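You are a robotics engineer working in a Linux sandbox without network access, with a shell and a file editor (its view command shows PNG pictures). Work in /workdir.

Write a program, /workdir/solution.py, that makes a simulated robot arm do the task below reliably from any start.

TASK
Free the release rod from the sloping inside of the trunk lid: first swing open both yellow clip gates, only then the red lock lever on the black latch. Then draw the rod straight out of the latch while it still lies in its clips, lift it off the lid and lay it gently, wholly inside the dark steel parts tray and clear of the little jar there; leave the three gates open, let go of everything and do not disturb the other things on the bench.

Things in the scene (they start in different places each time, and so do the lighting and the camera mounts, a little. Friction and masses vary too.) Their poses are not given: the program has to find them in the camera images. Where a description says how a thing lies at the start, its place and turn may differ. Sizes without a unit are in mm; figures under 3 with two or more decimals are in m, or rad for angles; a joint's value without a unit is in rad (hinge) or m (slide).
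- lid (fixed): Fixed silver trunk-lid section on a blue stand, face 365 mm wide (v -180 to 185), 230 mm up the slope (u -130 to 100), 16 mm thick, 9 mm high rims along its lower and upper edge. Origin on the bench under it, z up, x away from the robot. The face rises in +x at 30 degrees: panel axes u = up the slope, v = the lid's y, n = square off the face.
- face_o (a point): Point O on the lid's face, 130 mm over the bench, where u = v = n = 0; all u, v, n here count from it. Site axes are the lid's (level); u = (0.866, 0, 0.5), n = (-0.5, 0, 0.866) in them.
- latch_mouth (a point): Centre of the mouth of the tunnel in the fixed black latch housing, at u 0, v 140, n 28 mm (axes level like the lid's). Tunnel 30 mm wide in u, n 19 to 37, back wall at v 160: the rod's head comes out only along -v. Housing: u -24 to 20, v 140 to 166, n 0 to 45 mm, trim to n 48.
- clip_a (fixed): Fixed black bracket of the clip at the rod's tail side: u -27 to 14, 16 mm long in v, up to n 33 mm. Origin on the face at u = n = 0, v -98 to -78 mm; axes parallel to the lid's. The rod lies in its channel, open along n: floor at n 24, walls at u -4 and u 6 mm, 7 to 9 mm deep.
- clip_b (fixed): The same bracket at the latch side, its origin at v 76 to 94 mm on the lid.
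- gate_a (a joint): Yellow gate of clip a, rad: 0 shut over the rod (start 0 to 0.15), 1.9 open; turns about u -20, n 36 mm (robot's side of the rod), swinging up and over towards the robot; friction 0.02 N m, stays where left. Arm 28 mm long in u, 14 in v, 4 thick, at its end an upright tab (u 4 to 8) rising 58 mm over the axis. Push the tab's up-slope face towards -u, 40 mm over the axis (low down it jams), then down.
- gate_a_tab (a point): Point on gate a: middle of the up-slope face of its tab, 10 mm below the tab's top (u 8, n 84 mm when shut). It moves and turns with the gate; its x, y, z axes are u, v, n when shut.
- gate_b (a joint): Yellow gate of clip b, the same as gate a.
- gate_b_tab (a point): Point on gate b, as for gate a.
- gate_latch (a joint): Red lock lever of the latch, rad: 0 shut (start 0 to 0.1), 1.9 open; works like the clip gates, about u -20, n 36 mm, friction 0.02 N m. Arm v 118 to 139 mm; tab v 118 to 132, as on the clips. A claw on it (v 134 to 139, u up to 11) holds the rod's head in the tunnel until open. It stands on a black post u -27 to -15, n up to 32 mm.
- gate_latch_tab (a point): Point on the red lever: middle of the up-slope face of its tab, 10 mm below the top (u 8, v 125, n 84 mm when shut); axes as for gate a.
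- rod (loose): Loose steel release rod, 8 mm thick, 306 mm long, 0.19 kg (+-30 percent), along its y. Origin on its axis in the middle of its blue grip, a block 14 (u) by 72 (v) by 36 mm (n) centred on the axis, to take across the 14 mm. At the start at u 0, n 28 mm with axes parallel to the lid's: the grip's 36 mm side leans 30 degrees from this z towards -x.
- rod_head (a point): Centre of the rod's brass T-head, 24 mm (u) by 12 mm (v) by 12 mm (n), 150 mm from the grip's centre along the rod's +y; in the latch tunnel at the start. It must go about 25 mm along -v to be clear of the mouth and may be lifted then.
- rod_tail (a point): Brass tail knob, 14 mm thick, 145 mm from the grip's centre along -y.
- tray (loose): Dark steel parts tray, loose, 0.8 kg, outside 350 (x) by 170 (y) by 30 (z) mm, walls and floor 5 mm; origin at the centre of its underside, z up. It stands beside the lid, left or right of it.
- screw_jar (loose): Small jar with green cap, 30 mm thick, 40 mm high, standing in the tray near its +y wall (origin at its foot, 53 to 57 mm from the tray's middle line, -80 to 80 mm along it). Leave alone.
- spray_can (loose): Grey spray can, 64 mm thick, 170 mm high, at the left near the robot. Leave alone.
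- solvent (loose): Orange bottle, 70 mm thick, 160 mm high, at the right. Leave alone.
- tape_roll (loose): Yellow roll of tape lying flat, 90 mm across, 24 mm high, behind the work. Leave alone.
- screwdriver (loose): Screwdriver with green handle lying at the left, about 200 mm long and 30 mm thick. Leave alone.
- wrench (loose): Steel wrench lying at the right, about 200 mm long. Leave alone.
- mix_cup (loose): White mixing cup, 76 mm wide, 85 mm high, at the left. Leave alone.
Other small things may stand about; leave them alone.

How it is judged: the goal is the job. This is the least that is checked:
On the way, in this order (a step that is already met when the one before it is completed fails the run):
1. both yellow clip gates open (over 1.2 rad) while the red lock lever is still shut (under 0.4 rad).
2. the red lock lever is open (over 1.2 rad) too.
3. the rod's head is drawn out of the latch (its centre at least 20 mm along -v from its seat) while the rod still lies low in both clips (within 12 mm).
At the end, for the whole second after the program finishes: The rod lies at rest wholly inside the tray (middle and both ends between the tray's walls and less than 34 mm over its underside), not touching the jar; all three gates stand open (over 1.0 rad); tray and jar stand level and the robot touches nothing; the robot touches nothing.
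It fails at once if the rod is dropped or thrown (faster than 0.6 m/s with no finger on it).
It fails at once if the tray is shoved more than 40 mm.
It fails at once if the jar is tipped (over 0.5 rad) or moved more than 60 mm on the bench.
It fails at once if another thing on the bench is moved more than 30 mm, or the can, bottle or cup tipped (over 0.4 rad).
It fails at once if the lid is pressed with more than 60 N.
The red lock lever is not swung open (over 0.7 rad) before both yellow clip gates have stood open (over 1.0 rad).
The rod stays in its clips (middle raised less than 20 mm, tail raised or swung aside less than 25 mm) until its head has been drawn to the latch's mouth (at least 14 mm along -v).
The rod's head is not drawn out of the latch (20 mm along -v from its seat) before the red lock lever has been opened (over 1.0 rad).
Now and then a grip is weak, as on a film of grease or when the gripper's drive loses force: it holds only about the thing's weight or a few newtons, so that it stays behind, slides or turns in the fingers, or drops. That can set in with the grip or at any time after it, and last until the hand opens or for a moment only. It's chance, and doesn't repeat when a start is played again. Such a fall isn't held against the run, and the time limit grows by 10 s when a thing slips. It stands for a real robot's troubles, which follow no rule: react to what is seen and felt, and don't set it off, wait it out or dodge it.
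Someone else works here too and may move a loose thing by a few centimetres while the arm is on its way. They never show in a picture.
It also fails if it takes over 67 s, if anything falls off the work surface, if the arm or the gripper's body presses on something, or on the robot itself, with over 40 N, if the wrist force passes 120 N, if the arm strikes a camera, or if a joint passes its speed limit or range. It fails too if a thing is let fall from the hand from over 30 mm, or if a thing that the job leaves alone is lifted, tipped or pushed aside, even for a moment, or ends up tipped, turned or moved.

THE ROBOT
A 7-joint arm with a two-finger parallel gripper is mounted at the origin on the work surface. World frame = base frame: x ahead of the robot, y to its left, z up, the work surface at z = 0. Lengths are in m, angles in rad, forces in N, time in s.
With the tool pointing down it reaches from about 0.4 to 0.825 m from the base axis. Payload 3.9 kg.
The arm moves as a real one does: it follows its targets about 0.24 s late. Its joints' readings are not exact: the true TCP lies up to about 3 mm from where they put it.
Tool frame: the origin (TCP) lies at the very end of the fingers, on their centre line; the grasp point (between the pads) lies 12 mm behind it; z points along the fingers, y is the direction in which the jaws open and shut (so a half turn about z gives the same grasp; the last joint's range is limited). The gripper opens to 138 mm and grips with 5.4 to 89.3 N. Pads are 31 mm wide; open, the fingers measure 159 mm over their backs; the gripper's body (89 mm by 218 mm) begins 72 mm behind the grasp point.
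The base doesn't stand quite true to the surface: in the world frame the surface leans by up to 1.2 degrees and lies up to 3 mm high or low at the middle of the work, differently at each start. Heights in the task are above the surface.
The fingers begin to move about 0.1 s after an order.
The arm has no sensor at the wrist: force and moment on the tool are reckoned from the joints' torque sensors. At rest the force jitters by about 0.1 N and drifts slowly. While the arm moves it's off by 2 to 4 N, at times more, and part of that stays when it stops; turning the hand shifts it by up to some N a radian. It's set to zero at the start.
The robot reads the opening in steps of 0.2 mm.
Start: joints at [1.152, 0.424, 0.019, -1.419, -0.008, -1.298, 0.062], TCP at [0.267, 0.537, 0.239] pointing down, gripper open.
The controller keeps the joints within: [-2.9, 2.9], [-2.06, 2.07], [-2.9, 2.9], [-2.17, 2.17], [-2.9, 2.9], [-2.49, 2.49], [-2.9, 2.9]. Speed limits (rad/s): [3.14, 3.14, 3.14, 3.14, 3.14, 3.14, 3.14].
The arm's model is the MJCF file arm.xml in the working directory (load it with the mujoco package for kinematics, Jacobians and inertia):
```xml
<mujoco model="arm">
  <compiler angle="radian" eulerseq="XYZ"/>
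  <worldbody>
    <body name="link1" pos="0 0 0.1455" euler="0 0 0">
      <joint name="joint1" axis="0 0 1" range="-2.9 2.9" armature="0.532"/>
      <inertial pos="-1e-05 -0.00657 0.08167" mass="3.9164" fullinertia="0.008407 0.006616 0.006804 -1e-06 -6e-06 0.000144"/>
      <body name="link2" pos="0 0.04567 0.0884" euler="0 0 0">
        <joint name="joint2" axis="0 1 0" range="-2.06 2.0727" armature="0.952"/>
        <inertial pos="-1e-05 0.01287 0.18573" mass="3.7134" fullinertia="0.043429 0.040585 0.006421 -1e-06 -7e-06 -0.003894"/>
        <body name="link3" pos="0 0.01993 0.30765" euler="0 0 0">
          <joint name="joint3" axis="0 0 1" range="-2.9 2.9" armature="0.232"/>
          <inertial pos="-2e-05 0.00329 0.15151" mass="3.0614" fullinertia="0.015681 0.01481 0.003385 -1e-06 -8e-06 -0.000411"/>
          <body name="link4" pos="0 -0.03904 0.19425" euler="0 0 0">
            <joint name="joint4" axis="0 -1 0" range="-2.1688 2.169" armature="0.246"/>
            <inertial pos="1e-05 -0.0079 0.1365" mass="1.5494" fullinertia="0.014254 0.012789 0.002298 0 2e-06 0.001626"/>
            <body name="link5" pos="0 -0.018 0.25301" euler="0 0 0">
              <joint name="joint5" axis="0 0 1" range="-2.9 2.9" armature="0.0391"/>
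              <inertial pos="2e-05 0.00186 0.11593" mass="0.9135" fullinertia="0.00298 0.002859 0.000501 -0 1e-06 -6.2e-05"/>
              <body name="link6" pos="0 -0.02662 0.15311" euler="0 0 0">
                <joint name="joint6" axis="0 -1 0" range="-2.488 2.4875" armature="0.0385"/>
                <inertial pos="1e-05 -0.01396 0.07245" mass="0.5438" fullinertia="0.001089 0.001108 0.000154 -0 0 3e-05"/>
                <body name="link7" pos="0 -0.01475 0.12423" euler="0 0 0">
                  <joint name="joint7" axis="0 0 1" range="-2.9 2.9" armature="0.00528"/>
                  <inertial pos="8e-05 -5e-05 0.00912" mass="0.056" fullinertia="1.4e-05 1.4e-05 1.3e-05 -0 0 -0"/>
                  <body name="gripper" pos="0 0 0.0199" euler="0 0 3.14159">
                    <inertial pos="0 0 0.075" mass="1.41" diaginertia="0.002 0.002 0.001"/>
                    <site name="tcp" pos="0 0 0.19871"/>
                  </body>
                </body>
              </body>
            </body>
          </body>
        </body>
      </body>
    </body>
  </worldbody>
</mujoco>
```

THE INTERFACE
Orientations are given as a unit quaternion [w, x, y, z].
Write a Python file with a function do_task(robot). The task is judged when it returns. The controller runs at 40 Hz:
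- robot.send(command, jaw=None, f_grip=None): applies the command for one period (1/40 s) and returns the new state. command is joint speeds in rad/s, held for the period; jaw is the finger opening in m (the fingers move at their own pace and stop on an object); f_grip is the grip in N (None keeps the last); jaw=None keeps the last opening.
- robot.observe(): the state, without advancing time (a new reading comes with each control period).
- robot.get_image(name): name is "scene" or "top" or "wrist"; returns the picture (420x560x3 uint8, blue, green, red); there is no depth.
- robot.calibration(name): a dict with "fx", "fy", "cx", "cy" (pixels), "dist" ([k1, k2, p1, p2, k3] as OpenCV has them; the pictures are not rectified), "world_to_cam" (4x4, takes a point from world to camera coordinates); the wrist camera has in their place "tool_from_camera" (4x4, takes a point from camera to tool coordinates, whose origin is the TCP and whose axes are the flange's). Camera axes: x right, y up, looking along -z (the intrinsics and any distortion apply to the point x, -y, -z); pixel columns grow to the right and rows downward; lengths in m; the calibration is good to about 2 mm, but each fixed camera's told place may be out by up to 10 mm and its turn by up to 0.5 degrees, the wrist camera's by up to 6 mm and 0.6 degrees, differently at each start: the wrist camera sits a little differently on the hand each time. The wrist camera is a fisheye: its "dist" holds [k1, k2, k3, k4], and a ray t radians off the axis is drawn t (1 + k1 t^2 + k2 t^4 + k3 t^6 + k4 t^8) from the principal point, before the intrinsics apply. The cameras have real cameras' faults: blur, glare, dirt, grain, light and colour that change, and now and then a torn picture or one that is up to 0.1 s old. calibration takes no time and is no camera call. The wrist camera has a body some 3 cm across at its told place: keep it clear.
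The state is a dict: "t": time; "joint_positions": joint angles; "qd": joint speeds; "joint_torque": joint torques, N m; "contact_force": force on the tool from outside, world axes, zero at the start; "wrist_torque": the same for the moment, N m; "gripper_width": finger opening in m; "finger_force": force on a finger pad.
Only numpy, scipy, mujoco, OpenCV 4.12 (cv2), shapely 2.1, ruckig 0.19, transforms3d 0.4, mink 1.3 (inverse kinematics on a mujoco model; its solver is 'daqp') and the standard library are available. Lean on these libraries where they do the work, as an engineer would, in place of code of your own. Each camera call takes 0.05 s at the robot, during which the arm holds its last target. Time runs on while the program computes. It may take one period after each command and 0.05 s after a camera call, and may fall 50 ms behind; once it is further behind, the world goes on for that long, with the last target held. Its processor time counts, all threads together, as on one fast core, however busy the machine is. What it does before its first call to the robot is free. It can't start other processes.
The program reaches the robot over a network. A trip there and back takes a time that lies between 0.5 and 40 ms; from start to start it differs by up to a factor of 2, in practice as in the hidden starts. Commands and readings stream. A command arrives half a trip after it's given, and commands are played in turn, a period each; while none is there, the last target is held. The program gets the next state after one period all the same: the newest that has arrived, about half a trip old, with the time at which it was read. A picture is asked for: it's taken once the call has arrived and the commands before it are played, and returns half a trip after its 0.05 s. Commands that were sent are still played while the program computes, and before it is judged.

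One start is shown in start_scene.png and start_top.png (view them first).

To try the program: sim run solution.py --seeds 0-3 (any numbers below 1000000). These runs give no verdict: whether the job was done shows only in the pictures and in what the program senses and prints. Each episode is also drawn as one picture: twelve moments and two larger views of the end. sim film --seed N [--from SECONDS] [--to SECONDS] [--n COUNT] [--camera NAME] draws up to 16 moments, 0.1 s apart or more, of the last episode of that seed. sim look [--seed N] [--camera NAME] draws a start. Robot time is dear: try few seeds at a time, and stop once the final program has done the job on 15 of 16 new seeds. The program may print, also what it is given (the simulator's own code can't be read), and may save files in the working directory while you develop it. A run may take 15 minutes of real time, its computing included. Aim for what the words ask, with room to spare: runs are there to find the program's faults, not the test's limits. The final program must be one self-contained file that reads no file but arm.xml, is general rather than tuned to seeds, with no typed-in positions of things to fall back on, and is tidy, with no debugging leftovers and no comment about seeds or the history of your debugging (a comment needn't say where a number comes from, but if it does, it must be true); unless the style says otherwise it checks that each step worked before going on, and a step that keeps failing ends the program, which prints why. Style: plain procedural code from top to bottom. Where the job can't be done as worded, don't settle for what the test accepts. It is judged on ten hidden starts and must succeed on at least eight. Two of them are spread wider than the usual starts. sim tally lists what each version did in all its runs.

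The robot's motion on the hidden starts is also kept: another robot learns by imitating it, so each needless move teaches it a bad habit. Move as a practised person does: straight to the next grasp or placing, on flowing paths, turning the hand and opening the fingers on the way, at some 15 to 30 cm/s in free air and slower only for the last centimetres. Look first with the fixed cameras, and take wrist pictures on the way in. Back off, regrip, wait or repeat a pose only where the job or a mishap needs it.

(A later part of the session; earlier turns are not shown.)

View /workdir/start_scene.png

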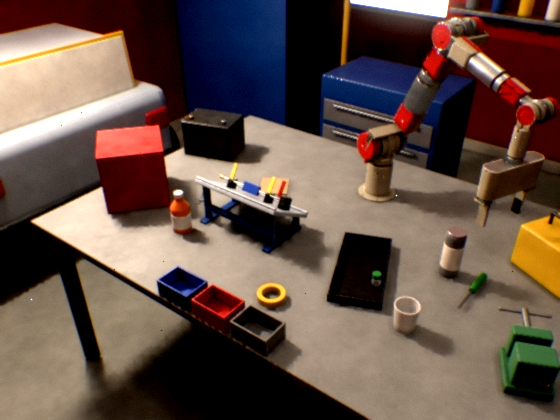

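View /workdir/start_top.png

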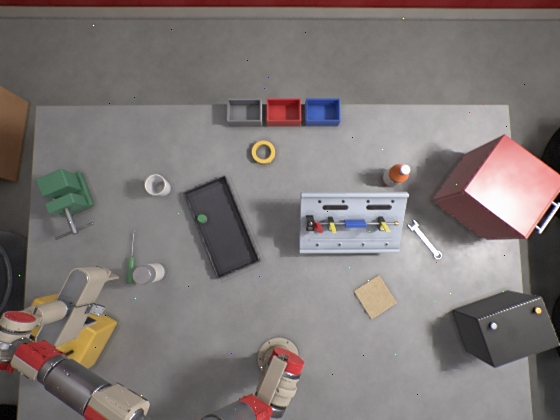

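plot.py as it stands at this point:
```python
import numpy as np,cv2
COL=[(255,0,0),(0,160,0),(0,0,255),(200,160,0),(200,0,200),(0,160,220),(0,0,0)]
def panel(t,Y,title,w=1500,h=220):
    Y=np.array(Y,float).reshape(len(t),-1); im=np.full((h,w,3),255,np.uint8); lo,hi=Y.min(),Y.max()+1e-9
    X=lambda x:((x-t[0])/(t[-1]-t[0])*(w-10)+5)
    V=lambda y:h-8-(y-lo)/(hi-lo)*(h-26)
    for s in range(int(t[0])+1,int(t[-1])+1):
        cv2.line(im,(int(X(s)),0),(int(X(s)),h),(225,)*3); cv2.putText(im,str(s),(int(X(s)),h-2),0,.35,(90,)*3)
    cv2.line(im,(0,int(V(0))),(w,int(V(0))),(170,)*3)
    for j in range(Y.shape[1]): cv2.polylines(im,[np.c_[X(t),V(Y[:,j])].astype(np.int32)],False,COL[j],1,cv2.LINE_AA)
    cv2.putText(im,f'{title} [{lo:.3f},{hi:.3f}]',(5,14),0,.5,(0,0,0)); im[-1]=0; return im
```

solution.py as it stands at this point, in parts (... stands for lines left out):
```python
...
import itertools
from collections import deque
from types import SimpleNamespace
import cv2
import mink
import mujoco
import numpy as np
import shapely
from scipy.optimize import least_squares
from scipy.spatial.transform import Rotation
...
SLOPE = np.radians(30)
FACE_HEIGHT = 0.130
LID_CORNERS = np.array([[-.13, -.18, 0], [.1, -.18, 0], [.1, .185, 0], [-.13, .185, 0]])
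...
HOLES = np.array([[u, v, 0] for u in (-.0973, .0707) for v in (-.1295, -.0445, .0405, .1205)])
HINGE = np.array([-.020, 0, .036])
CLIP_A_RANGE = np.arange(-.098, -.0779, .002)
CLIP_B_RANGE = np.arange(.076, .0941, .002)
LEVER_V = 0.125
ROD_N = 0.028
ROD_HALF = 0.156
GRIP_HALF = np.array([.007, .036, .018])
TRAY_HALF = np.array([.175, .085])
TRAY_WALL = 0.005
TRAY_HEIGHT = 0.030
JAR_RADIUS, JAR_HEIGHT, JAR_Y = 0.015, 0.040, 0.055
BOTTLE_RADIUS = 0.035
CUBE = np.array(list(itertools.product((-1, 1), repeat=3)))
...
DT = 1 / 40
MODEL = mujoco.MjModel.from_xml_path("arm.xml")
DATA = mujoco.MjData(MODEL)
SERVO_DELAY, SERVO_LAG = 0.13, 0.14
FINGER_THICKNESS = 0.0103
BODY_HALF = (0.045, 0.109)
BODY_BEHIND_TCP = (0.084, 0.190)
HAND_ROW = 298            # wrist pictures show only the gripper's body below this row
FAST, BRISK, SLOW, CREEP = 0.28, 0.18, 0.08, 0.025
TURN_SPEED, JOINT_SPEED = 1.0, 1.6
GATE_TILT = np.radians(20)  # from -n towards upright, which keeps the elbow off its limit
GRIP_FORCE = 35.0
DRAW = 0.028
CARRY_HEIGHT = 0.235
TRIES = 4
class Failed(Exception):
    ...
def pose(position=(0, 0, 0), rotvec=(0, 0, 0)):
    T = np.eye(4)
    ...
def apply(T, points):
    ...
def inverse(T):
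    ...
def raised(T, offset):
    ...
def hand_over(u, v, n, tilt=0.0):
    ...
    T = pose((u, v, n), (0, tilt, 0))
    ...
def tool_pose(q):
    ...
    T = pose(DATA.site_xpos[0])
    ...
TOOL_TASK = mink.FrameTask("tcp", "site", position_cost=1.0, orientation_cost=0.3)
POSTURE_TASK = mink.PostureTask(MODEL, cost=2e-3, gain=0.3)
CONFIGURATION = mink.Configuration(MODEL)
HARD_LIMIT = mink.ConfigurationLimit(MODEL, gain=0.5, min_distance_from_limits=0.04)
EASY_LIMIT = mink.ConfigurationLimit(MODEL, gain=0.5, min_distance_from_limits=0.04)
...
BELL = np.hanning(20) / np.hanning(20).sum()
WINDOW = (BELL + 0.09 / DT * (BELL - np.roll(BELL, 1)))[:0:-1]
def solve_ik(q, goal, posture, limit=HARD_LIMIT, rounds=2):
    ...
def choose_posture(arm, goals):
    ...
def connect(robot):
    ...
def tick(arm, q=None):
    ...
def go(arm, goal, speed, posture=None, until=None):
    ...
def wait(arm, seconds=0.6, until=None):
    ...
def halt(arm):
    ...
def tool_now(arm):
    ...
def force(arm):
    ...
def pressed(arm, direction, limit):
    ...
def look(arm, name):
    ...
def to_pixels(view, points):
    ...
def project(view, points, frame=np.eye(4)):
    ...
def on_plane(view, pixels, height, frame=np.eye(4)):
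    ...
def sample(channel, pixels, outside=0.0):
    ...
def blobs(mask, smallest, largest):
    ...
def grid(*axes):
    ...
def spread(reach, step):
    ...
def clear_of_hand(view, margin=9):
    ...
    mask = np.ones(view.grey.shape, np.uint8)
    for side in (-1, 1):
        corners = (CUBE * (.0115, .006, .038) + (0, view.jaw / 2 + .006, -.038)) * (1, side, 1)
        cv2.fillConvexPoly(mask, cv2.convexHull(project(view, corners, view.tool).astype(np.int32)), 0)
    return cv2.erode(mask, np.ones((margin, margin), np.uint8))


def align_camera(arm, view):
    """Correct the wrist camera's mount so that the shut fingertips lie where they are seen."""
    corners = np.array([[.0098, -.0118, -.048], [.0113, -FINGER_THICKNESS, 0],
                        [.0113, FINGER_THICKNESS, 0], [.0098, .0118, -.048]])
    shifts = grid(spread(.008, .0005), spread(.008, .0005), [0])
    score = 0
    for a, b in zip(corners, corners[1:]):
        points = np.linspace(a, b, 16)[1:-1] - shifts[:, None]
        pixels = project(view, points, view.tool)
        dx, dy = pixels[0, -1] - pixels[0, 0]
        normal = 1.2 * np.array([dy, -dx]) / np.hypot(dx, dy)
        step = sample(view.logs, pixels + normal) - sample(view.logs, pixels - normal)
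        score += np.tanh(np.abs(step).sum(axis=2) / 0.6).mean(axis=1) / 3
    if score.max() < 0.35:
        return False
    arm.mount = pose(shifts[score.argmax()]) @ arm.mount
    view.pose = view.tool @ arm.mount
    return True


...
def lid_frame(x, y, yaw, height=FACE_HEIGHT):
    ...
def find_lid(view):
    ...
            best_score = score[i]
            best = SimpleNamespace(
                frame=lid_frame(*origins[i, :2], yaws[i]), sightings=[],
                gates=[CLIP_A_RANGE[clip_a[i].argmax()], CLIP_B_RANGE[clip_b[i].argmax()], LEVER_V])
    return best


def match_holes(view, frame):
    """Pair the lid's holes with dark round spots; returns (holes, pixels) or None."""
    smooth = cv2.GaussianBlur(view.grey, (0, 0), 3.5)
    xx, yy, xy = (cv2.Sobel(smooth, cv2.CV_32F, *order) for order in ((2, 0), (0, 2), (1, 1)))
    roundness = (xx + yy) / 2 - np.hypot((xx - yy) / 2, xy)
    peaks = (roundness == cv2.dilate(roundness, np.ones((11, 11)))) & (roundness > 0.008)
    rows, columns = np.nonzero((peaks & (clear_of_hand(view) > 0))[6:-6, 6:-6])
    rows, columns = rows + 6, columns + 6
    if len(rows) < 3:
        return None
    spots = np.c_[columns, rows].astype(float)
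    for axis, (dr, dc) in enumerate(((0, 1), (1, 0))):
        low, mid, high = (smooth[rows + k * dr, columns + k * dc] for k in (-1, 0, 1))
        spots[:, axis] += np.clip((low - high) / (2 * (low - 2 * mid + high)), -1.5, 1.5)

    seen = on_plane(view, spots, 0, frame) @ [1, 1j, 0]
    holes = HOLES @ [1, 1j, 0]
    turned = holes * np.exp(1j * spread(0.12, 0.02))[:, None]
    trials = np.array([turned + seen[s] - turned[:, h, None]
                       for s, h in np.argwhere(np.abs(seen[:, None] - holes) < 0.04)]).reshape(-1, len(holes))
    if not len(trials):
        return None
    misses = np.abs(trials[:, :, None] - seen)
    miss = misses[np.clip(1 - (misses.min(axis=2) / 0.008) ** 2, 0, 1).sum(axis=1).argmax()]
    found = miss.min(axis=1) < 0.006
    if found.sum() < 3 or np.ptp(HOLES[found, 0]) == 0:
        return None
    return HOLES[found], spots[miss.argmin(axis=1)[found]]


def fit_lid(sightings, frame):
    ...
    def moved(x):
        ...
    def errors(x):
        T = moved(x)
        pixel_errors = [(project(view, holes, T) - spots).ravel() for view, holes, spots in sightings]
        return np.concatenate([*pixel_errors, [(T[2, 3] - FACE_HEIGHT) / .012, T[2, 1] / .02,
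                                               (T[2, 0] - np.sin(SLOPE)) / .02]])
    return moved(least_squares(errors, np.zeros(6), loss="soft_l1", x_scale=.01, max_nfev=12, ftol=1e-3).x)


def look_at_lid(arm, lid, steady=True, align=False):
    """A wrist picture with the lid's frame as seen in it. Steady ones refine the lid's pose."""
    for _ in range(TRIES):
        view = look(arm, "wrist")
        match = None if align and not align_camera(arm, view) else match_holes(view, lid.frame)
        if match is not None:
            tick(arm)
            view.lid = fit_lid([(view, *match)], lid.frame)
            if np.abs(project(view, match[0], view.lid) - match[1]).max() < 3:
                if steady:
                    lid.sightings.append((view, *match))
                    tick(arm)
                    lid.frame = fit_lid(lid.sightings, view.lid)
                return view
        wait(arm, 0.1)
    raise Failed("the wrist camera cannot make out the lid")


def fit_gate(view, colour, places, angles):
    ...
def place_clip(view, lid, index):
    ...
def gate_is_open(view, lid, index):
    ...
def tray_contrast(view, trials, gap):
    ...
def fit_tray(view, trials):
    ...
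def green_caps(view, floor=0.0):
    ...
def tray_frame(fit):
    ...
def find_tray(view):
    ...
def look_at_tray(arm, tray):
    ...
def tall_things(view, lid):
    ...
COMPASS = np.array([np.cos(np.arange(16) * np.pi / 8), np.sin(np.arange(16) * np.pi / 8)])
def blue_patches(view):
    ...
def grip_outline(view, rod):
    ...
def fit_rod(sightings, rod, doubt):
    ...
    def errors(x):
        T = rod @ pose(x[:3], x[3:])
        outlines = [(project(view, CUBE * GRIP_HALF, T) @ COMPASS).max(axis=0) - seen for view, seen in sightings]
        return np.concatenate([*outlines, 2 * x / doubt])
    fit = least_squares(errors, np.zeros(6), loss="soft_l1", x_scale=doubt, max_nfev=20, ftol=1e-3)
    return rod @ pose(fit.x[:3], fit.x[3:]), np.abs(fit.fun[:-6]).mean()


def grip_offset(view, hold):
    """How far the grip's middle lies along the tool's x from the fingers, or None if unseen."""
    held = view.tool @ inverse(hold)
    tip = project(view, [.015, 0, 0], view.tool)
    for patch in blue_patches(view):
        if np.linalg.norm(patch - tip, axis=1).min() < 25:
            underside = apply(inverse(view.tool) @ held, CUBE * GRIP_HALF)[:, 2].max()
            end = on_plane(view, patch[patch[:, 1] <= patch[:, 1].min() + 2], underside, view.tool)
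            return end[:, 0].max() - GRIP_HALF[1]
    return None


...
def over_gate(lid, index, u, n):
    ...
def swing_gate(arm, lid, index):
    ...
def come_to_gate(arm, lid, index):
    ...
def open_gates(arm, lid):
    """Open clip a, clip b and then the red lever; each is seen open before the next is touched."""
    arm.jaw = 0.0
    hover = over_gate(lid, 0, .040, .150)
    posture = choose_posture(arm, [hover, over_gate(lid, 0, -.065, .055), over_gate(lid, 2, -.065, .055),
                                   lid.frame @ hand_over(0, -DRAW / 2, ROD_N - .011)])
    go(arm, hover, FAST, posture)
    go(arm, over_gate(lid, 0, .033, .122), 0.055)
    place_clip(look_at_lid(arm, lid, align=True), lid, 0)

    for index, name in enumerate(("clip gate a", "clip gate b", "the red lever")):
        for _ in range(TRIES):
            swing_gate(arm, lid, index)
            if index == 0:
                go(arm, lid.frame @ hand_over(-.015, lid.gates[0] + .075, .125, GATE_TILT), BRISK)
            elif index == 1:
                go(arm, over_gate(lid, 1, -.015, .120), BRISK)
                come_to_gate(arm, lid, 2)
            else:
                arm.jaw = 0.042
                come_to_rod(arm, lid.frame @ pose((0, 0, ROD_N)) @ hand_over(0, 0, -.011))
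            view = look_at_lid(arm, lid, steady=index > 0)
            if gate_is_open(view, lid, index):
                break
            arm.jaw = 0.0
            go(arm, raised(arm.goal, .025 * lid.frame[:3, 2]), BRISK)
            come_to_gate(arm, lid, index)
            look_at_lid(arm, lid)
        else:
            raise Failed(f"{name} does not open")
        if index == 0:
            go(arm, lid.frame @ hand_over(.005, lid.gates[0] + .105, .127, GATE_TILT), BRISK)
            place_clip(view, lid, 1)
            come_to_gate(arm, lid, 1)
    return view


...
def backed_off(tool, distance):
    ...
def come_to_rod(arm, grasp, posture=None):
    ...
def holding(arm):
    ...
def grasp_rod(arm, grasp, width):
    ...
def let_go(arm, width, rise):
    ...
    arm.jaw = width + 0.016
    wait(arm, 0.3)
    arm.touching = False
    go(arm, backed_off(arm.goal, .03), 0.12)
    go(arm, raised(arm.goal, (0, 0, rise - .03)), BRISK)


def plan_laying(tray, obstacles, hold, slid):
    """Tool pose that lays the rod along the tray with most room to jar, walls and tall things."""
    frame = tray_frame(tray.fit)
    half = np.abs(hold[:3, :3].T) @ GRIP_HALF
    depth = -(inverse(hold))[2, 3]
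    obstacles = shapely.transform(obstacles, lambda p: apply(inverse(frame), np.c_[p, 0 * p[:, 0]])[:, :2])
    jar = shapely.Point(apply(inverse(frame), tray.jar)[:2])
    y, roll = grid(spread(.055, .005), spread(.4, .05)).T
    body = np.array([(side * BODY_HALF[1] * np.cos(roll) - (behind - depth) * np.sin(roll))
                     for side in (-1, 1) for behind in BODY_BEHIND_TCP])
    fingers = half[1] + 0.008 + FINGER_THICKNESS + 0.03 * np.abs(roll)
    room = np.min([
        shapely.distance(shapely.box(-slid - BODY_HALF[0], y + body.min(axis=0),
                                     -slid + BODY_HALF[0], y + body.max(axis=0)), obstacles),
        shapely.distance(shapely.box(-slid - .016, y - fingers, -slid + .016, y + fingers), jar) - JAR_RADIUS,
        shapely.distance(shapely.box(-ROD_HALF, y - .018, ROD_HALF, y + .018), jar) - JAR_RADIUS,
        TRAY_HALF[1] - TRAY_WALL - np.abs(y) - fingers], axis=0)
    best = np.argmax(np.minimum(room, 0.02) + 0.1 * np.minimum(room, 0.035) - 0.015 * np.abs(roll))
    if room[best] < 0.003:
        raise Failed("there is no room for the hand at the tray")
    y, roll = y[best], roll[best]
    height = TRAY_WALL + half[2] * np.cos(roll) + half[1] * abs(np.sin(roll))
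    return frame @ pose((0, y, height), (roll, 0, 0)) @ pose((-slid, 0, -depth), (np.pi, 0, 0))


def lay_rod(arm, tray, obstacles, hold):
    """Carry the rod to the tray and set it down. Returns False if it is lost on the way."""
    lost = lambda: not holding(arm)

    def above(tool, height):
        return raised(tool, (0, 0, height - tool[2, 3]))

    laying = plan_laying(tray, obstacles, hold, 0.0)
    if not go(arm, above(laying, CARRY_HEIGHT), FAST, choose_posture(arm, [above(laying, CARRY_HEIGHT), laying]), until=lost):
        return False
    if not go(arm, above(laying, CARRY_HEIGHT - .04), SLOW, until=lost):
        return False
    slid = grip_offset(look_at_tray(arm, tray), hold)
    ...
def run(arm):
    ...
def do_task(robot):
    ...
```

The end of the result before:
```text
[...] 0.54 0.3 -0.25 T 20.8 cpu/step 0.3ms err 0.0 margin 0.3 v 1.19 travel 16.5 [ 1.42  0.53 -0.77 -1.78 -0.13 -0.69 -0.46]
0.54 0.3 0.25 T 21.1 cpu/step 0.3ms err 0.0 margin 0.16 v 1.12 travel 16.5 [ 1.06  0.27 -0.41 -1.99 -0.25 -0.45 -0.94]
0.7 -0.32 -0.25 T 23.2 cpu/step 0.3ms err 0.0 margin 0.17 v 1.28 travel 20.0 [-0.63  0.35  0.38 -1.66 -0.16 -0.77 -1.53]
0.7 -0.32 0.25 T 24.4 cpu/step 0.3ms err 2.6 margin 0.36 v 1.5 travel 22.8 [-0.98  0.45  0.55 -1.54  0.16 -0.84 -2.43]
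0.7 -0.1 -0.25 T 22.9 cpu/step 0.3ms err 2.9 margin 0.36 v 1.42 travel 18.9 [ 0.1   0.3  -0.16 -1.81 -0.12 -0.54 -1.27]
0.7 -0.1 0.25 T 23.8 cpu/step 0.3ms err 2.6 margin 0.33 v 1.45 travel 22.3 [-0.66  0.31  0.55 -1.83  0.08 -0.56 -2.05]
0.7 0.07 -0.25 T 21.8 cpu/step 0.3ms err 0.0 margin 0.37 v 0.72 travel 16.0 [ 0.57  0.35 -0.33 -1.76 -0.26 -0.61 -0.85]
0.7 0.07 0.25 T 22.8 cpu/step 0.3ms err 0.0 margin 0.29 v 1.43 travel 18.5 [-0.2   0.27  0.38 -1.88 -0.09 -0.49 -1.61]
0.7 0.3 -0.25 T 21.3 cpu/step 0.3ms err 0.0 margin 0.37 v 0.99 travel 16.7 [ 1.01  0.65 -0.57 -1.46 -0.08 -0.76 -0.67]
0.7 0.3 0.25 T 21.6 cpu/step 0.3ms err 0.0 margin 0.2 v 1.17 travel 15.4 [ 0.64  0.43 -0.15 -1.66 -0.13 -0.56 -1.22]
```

```bash
cd /workdir; cat > rec_tail.py <<'E'

# ---- dev recorder
import pickle, time, traceback
np.set_printoptions(precision=4, suppress=True, linewidth=170)
LOG = dict(pics=[], steps=[], events=[])
_A = []
class Rec:
    def __init__(s, r): s.r = r
    def observe(s): return s.r.observe()
    def calibration(s, n): return s.r.calibration(n)
    def get_image(s, n):
        im = s.r.get_image(n); LOG['pics'].append((n, im, s.r.observe(), _A[0].mount.copy())); return im
    def send(s, c, jaw=None, f_grip=None):
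        jaw, f_grip = MISHAP(_A[0], jaw, f_grip)
        st = s.r.send(c, jaw=jaw, f_grip=f_grip); a = _A[0]
        LOG['steps'].append((st, a.goal.copy(), a.offset.copy(), a.expected[-1][1], np.array(c), jaw)); return st
def MISHAP(a, jaw, f): return jaw, f
def _trace(name, show):
    f = globals().get(name)
    if f is None: return
    def g(*a, **k):
        t0 = _A[0].state['t'] if _A else 0; r = f(*a, **k)
        if not _A: _A.append(r)
        try: txt = show(r, *a)
        except Exception as e: txt = repr(e)
        LOG['events'].append((_A[0].state['t'], name, len(LOG['pics']) - 1, pickle.dumps(r) if isinstance(r, (np.ndarray, tuple)) else None))
        if txt is not None: print(f"{t0:5.2f}-{_A[0].state['t']:5.2f} {name}: {txt}")
        return r
    globals()[name] = g
_p = lambda T: (np.r_[T[:3, 3] * 1000, Rotation.from_matrix(T[:3, :3]).as_euler('ZYX', degrees=True)]).round(1)
_trace('connect', lambda r, *a: None)
_trace('find_lid', lambda r, *a: (_p(r.frame), np.round(r.gates, 3)))
_trace('find_tray', lambda r, *a: (r.fit, r.jar))
_trace('align_camera', lambda r, arm, v: (r, (arm.mount - arm.calibration['wrist']['tool_from_camera'])[:3, 3] * 1000))
_trace('match_holes', lambda r, *a: 'NONE' if r is None else None)
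_trace('look_at_lid', lambda r, arm, lid: (_p(r.lid), _p(lid.frame), len(lid.sightings[-1][1])))
_trace('fit_gate', lambda r, *a: str(r))
_trace('fit_rod', lambda r, s, g, d: (_p(r[0]), _p(inverse(g) @ r[0]), round(r[1], 2)))
_trace('fit_tray', lambda r, v, *a: r if v.fisheye else None)
_trace('grip_offset', lambda r, *a: str(r))
_trace('grasp_rod', lambda r, arm, g, *a: (r, _p(inverse(g) @ tool_now(arm)), force(arm), arm.state['gripper_width']))
_trace('plan_laying', lambda r, tray, *a: (_p(inverse(tray_frame(tray.fit)) @ r), tray.jar))
_trace('lay_rod', lambda r, arm, tray, *a: (r, _p(inverse(tray_frame(tray.fit)) @ tool_now(arm)), force(arm)))
for _n in ('draw_rod', 'lies_in_tray', 'lift_rod'): _trace(_n, lambda r, *a: str(r))
for _n in ('search_rod', 'sight_rod'): _trace(_n, lambda r, *a: 'None' if r is None else _p(r))
_do = do_task
def do_task(robot):
    try: _do(Rec(robot))
    except Exception: traceback.print_exc(file=__import__('sys').stdout)
    LOG['cal'] = {n: robot.calibration(n) for n in ('top', 'wrist')}
    name = f"data/r_{int(abs(LOG['cal']['top']['world_to_cam'][:3].sum()) * 1e6) % 100000:05d}{TAG}.pkl"
    pickle.dump(LOG, open(name, 'wb')); print(name)
TAG = ''
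E
cat > show.py <<'E'
import sys,pickle,numpy as np,cv2,solution as S
from plot import panel
L=pickle.load(open(sys.argv[1],'rb')); st=[s[0] for s in L['steps']]; t=np.array([s['t'] for s in st])
P=np.array([S.tool_pose(s['joint_positions'])[:3,3] for s in st]); E=np.array([S.tool_pose(s[3])[:3,3] for s in L['steps']])
E=np.array([np.interp(t-.13,t,e) for e in E.T]).T
a,b=(float(x) for x in sys.argv[2:4]) if len(sys.argv)>2 else (0,99); m=(t>a)&(t<b)
V=np.gradient(P,t,axis=0)
pp=lambda Y,n:panel(t[m],np.array(Y)[m],n,h=190)
cv2.imwrite('m.png',np.vstack([pp(np.c_[V,np.linalg.norm(V,axis=1)],'v'),pp((P-E)*1e3,'err'),pp([s['contact_force'] for s in st],'F'),pp([[s['gripper_width']*1e3,s['finger_force']] for s in st],'grip'),pp([s[2] for s in L['steps']],'offset'),pp([s['qd'] for s in st],'qd')]))
W=[cv2.putText(p[1][:320].copy(),'%.2f'%p[2]['t'],(5,15),0,.6,(0,255,0),2) for p in L['pics'] if p[0]=='wrist']; W+=[W[0]*0]*(-len(W)%3)
cv2.imwrite('w.png',np.vstack([np.hstack(W[i:i+3]) for i in range(0,len(W),3)]))
E
cat solution.py rec_tail.py > dev.py; sim run dev.py --seeds 3,0
```

```text
seed 3: ran (23.67 s, 0.08 s of it while the program computed)
  peaks (forces smoothed over 0.04 s; joint_speed as a share of its limit): {'wrist_N': 23.26, 'joint_speed': 0.33}
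  printed:
     0.07- 0.07 find_lid: (array([593.6, 107.1, 130. ,   2.3, -30. ,   0. ]), array([-0.088,  0.088,  0.125]))
     0.07- 0.07 find_tray: (array([ 0.4638, -0.2736,  0.    , -0.465 ]), array([ 0.5168, -0.246 ,  0.037 ]))
     2.91- 2.91 align_camera: (True, array([-2.,  0.,  0.]))
     2.83- 2.96 look_at_lid: (array([589.1, 111.4, 128.7,   1.8, -30.2,  -0.1]), array([589.1, 111.4, 128.7,   1.8, -30.2,  -0.1]), 6)
     2.96- 2.96 fit_gate: [-0.09  0.15]
     5.33- 5.44 look_at_lid: (array([586.7, 115.2, 133. ,   1.8, -30.2,  -0.2]), array([589.1, 111.4, 128.7,   1.8, -30.2,  -0.1]), 6)
     5.44- 5.44 fit_gate: [-0.093  1.6  ]
     5.64- 5.64 fit_gate: None
     9.12- 9.25 look_at_lid: (array([587.2, 114. , 133. ,   1.6, -30.3,  -0.2]), array([589. , 111.8, 129.1,   1.7, -30. ,  -0. ]), 4)
     9.25- 9.25 fit_gate: [0.085 1.7  ]
    12.22-12.36 look_at_lid: (array([586.6, 113.3, 131.5,   1.8, -30.5,  -0.1]), array([588.1, 112.7, 130.2,   1.8, -30.3,   0.1]), 5)
    12.36-12.36 fit_gate: [0.125 1.5  ]
    12.36-12.36 fit_rod: (array([572.7, 111. , 154.9,   1.8, -32. ,  -0.1]), array([-0.2, -1.9, -0.8,  0. , -1.6, -0. ]), np.float64(3.39))
    12.36-13.93 grasp_rod: (True, array([-0.2,  0. ,  0.6,  0.1,  0. , -0.1]), array([ 2.5753, -0.2494, -2.9221]), 0.01392)
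    15.07-15.07 grip_offset: -0.0029187372096179387
    15.77-15.77 plan_laying: (array([  0., -20.,  12.,   0.,   0., 180.]), array([ 0.5168, -0.246 ,  0.037 ]))
    18.42-18.42 fit_tray: (array([ 0.4606, -0.2656, -0.004 , -0.435 ]), np.float64(0.5200346134327076))
    18.42-18.42 grip_offset: 0.002246279969380656
    18.42-18.42 plan_laying: (array([ -2.2, -20. ,  12. ,   0. ,   0. , 180. ]), array([ 0.515 , -0.2309,  0.033 ]))
    15.77-20.44 lay_rod: (True, array([  -1.5,  -21. ,   11.5,    0. ,    0.1, -180. ]), array([-1.4052, -0.0651,  3.486 ]))
    The rod lies in the tray and the three gates are open.
    data/r_29835.pkl
seed 0: ran (19.35 s, 0.08 s of it while the program computed)
  peaks (forces smoothed over 0.04 s; joint_speed as a share of its limit): {'wrist_N': 3.96, 'joint_speed': 0.27}
  printed:
     0.06- 0.06 find_lid: (array([ 555.6, -279.9,  130. ,   -8. ,  -30. ,    0. ]), array([-0.08 ,  0.076,  0.125]))
     0.06- 0.06 find_tray: (array([ 0.6702,  0.1435,  0.    , -0.335 ]), array([0.6609, 0.2042, 0.037 ]))
     4.06- 4.06 align_camera: (True, array([ 1.5, -0.5,  0. ]))
     3.99- 4.11 look_at_lid: (array([ 545.5, -283.3,  130.8,   -8. ,  -29.4,    0. ]), array([ 545.5, -283.3,  130.8,   -8. ,  -29.4,    0. ]), 6)
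     4.11- 4.11 fit_gate: [-0.08  0.  ]
     6.46- 6.56 look_at_lid: (array([ 551.8, -269.4,  140.3,   -7.6,  -29.8,    0.2]), array([ 545.5, -283.3,  130.8,   -8. ,  -29.4,    0. ]), 6)
     6.56- 6.56 fit_gate: None
     7.58- 7.70 look_at_lid: (array([ 546.2, -285.4,  129.9,   -8.1,  -29. ,    0.2]), array([ 545.8, -284.3,  130.5,   -8.1,  -29.2,    0.2]), 6)
     9.90- 9.99 look_at_lid: (array([ 546.3, -281.1,  132.9,   -8. ,  -29.6,   -0.1]), array([ 545.8, -284.3,  130.5,   -8.1,  -29.2,    0.2]), 6)
     9.99- 9.99 fit_gate: None
    11.02-11.13 look_at_lid: (array([ 546.1, -285.4,  129.9,   -8.1,  -29.1,    0.3]), array([ 546.1, -285. ,  130. ,   -8.1,  -28.9,    0.3]), 6)
    13.36-13.45 look_at_lid: (array([ 546.3, -280.9,  133.1,   -8. ,  -29.7,   -0.1]), array([ 546.1, -285. ,  130. ,   -8.1,  -28.9,    0.3]), 6)
    13.45-13.45 fit_gate: None
    14.47-14.60 look_at_lid: (array([ 546.1, -285.4,  129.8,   -8.1,  -29. ,    0.2]), array([ 546.2, -285.2,  129.8,   -8.1,  -28.8,    0.3]), 6)
    16.80-16.89 look_at_lid: (array([ 546.4, -281. ,  132.8,   -8. ,  -29.6,   -0.1]), array([ 546.2, -285.2,  129.8,   -8.1,  -28.8,    0.3]), 6)
    16.89-16.89 fit_gate: None
    17.92-18.03 look_at_lid: (array([ 546.2, -285.4,  129.9,   -8.1,  -29. ,    0.3]), array([ 546.2, -285.3,  129.8,   -8.1,  -28.8,    0.3]), 6)
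    Stopped: clip gate a does not open.
    data/r_98797.pkl
seed 0 drawn, picture: /workdir/pics/film_7_0.png
seed 3 drawn, picture: /workdir/pics/film_7_3.png
2 run
```

```bash
cd /workdir; python show.py data/r_98797.pkl; mv w.png w0.png; python show.py data/r_29835.pkl
```

View /workdir/w.png

View /workdir/m.png

View /workdir/w0.png

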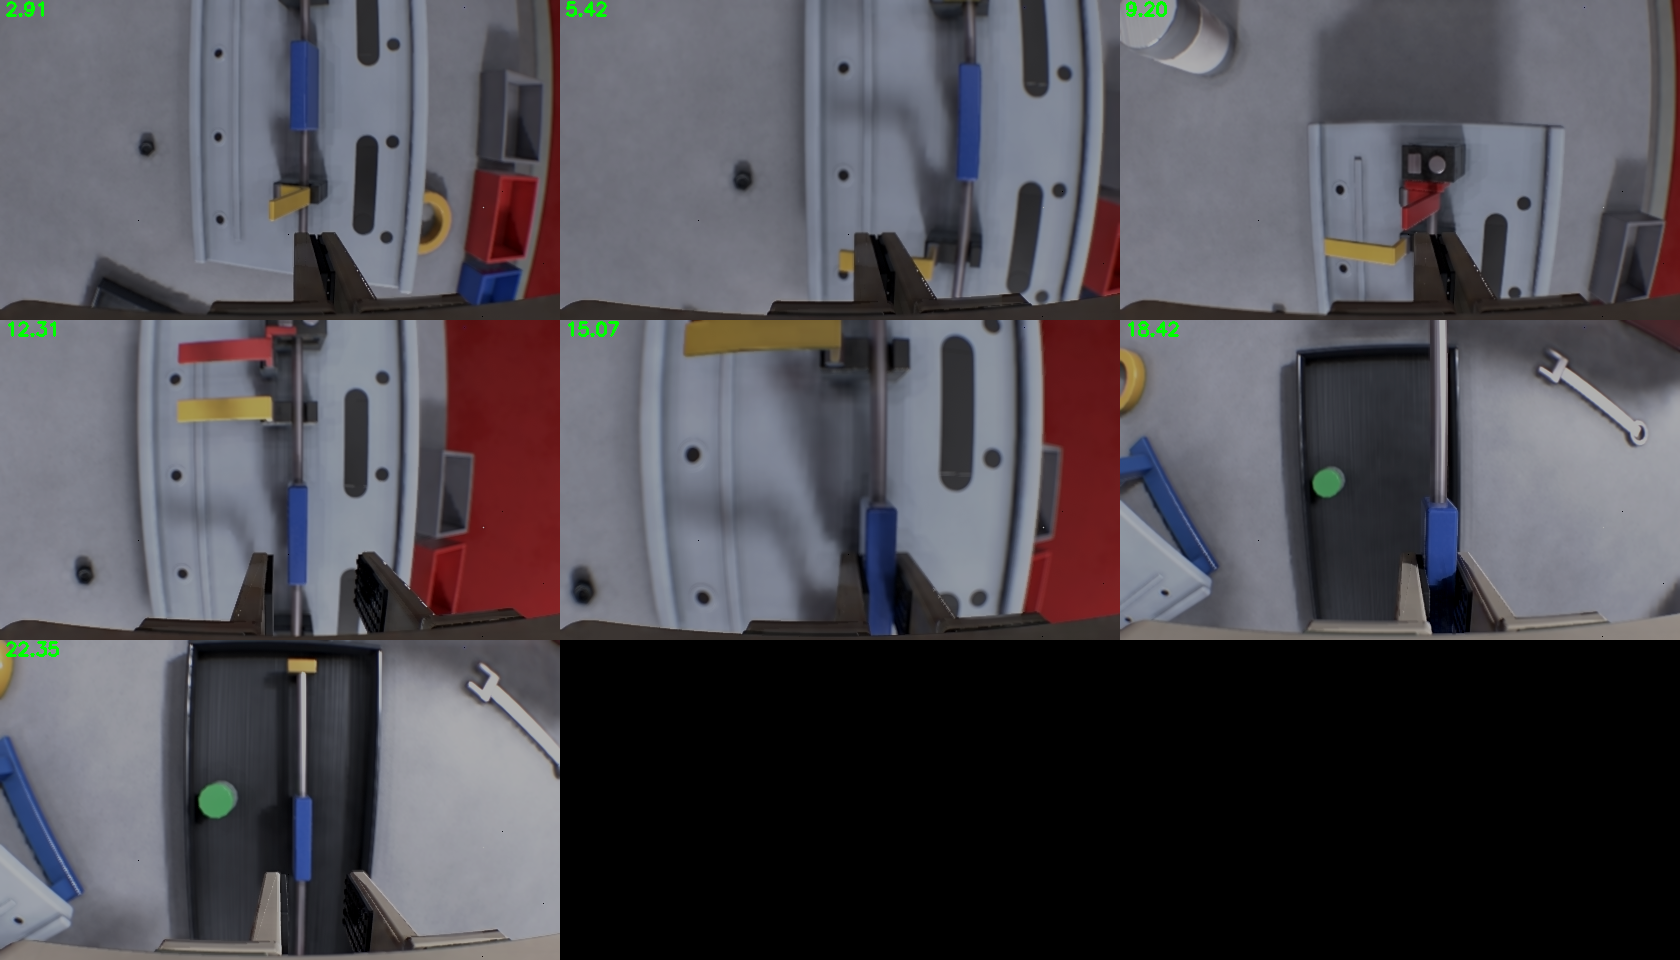

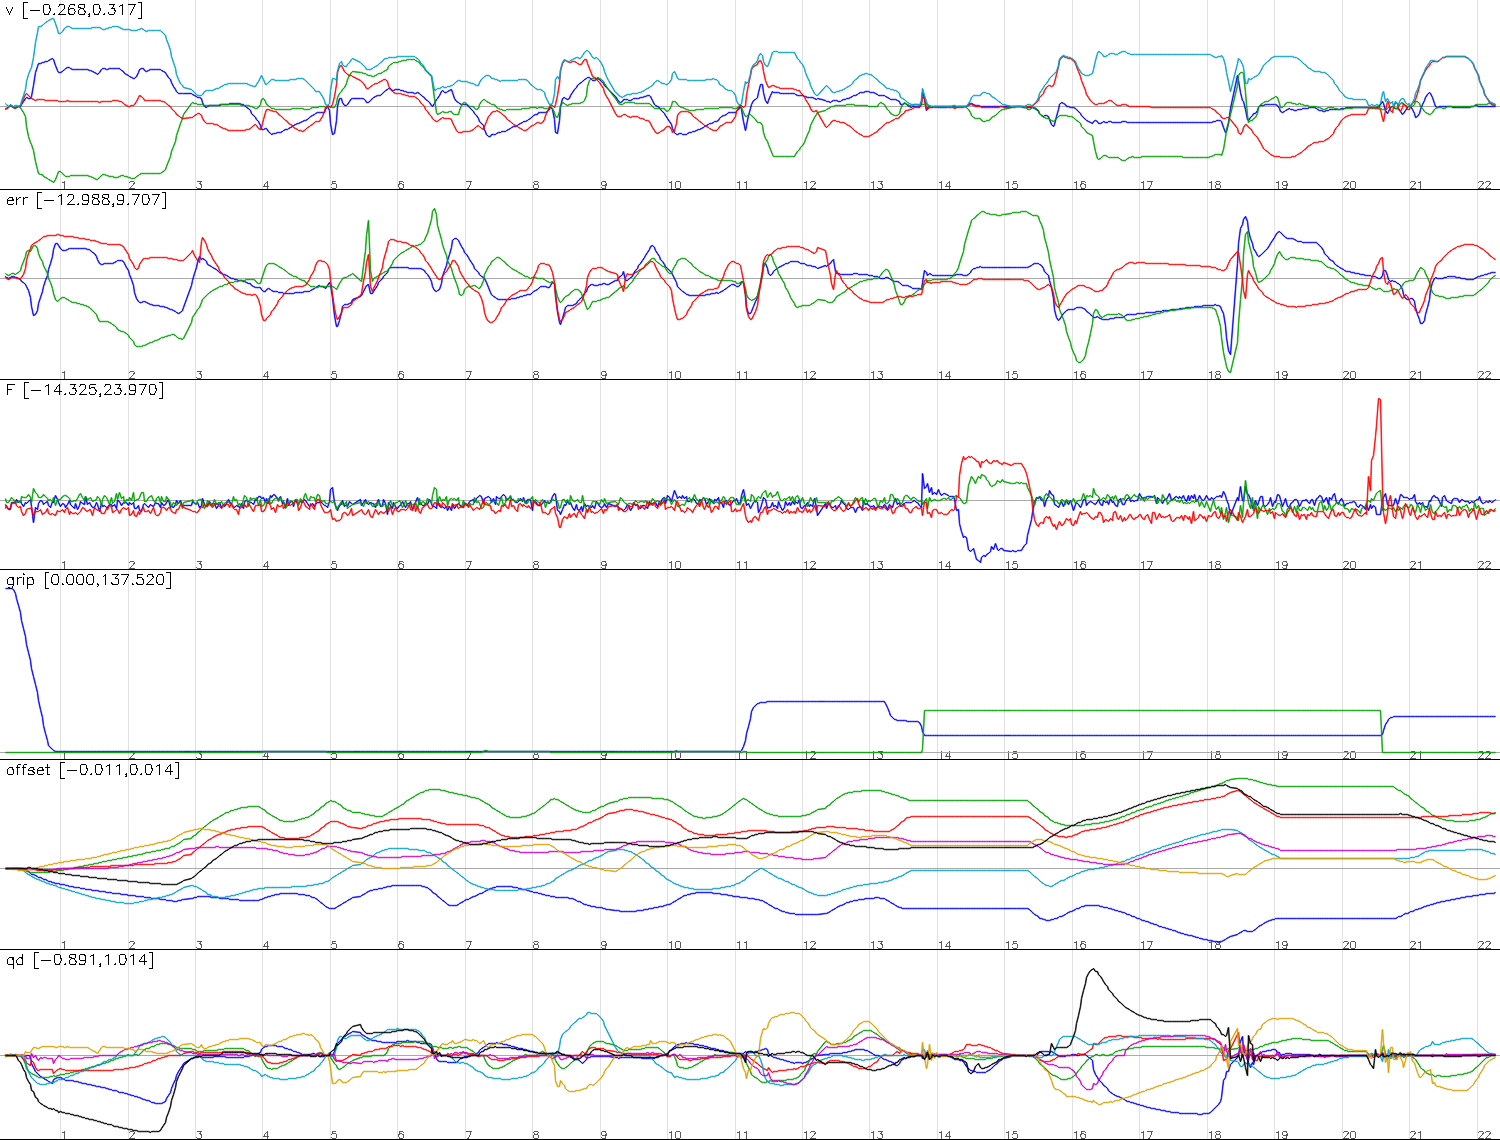

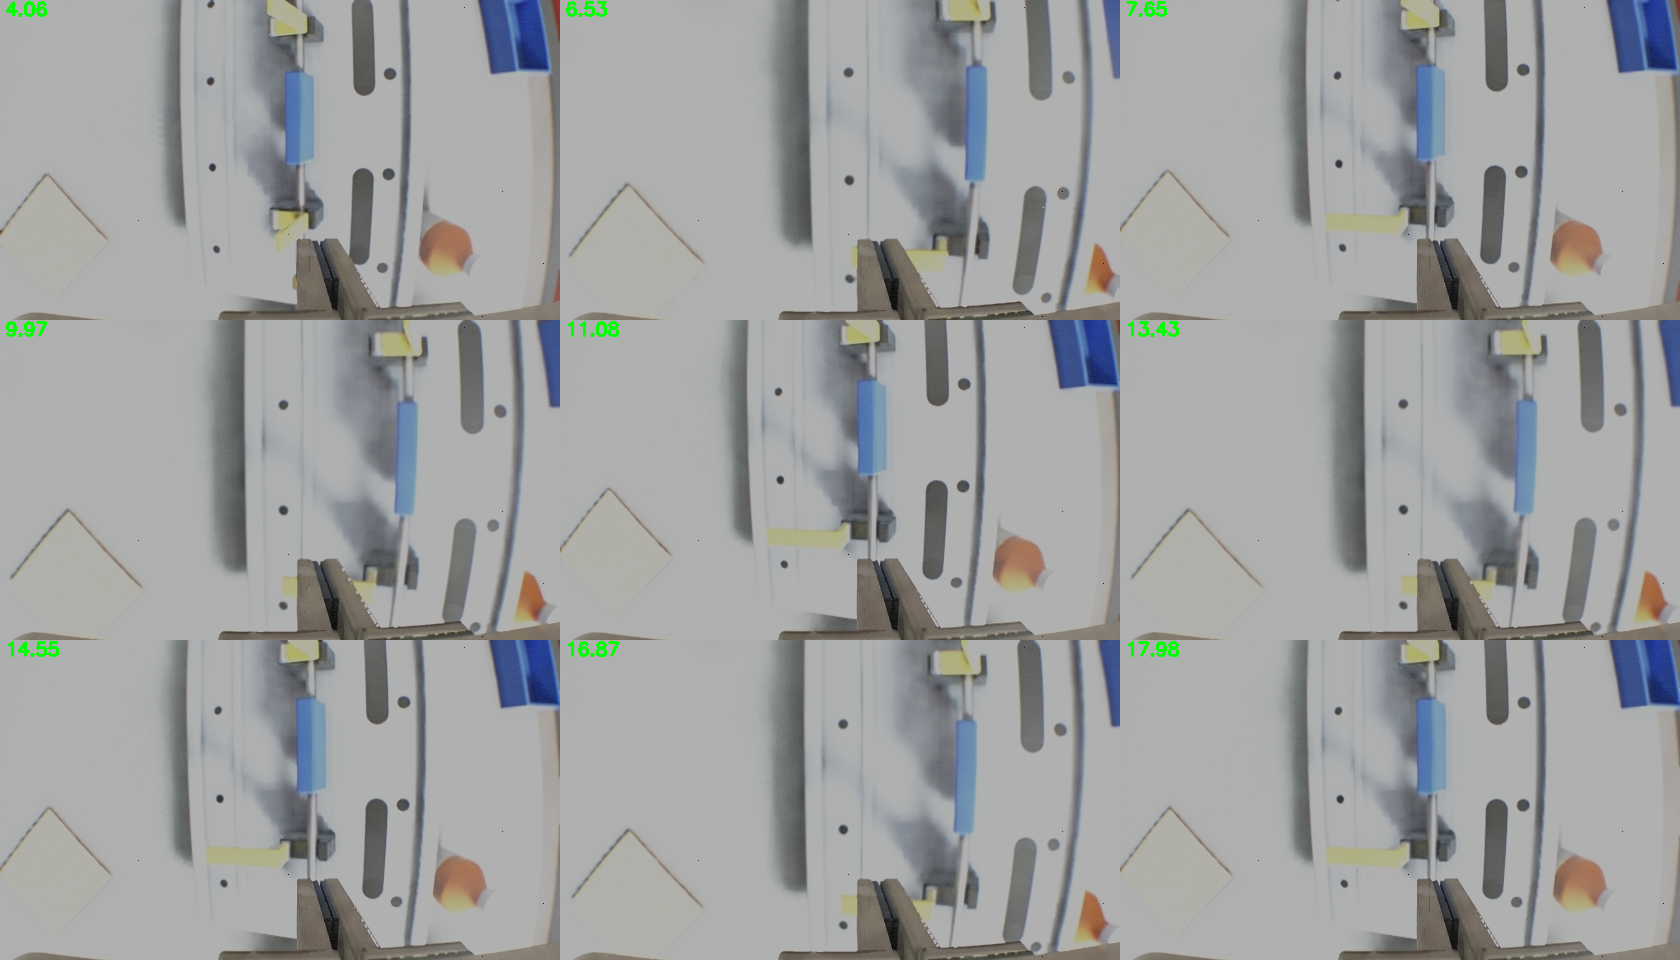

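```bash
cd /workdir; cat > rep.py <<'E'
import pickle,numpy as np,cv2,solution as S
from types import SimpleNamespace as NS
np.set_printoptions(precision=4,suppress=True,linewidth=170)
def views(f):
    L=pickle.load(open(f,'rb')); out=[]
    for n,im,st,m in L['pics']:
        v=S.look(NS(robot=NS(get_image=lambda n:im,observe=lambda:st),calibration=L['cal'],mount=m),n); v.im=im; v.t=st['t']; out.append(v)
    return L,out
def ev(L,name): return [(t,i,pickle.loads(r) if r else None) for t,n,i,r in L['events'] if n==name]
def draw(im,px,c=(0,255,0),k=1): cv2.polylines(im,[cv2.convexHull((((px+.5)*k-.5)*8).astype(np.int32))],True,c,1,cv2.LINE_AA,3)
E
cat > t1.py <<'E'
from rep import *
L,V=views('data/r_29835.pkl'); rod=ev(L,'fit_rod')[0][2][0]; R=[]
for v in V[4:7]:
    im=cv2.resize(v.im[:298],None,fx=3,fy=3,interpolation=cv2.INTER_CUBIC); b=cv2.resize(cv2.cvtColor((v.blue*200).clip(0,255).astype('uint8'),8),None,fx=3,fy=3)
    T=rod if v is V[4] else v.tool@S.inverse(S.hand_over(0,0,-.011))
    for x in (im,b): draw(x,S.project(v,S.CUBE*S.GRIP_HALF,T),k=3)
    R.append(np.hstack([im[450:,780:1080],b[450:,780:1080]]))
cv2.imwrite('m.png',np.hstack(R))
print(S.grip_outline(V[4],rod)-(S.project(V[4],S.CUBE*S.GRIP_HALF,rod)@S.COMPASS).max(0))
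L,V=views('data/r_98797.pkl'); v=V[3]; print(v.yellow[220,215:280:8],v.blue[120,300:320:3])
E
python t1.py
```

View /workdir/m.png

```text
[-0.5336 -3.3703 -5.1336 -5.0329 -3.1661 -4.5137 -4.5022 -3.4883 -0.2362 -2.9484 -4.6816 -5.0024 -3.8545 -3.6485 -2.9363 -1.2359]
[0.2498 0.2493 0.2433 0.2293 0.2304 0.2293 0.2337 0.2546 0.2098] [0.7082 0.7062 0.6858 0.6597 0.5091 0.3409 0.3033]
```

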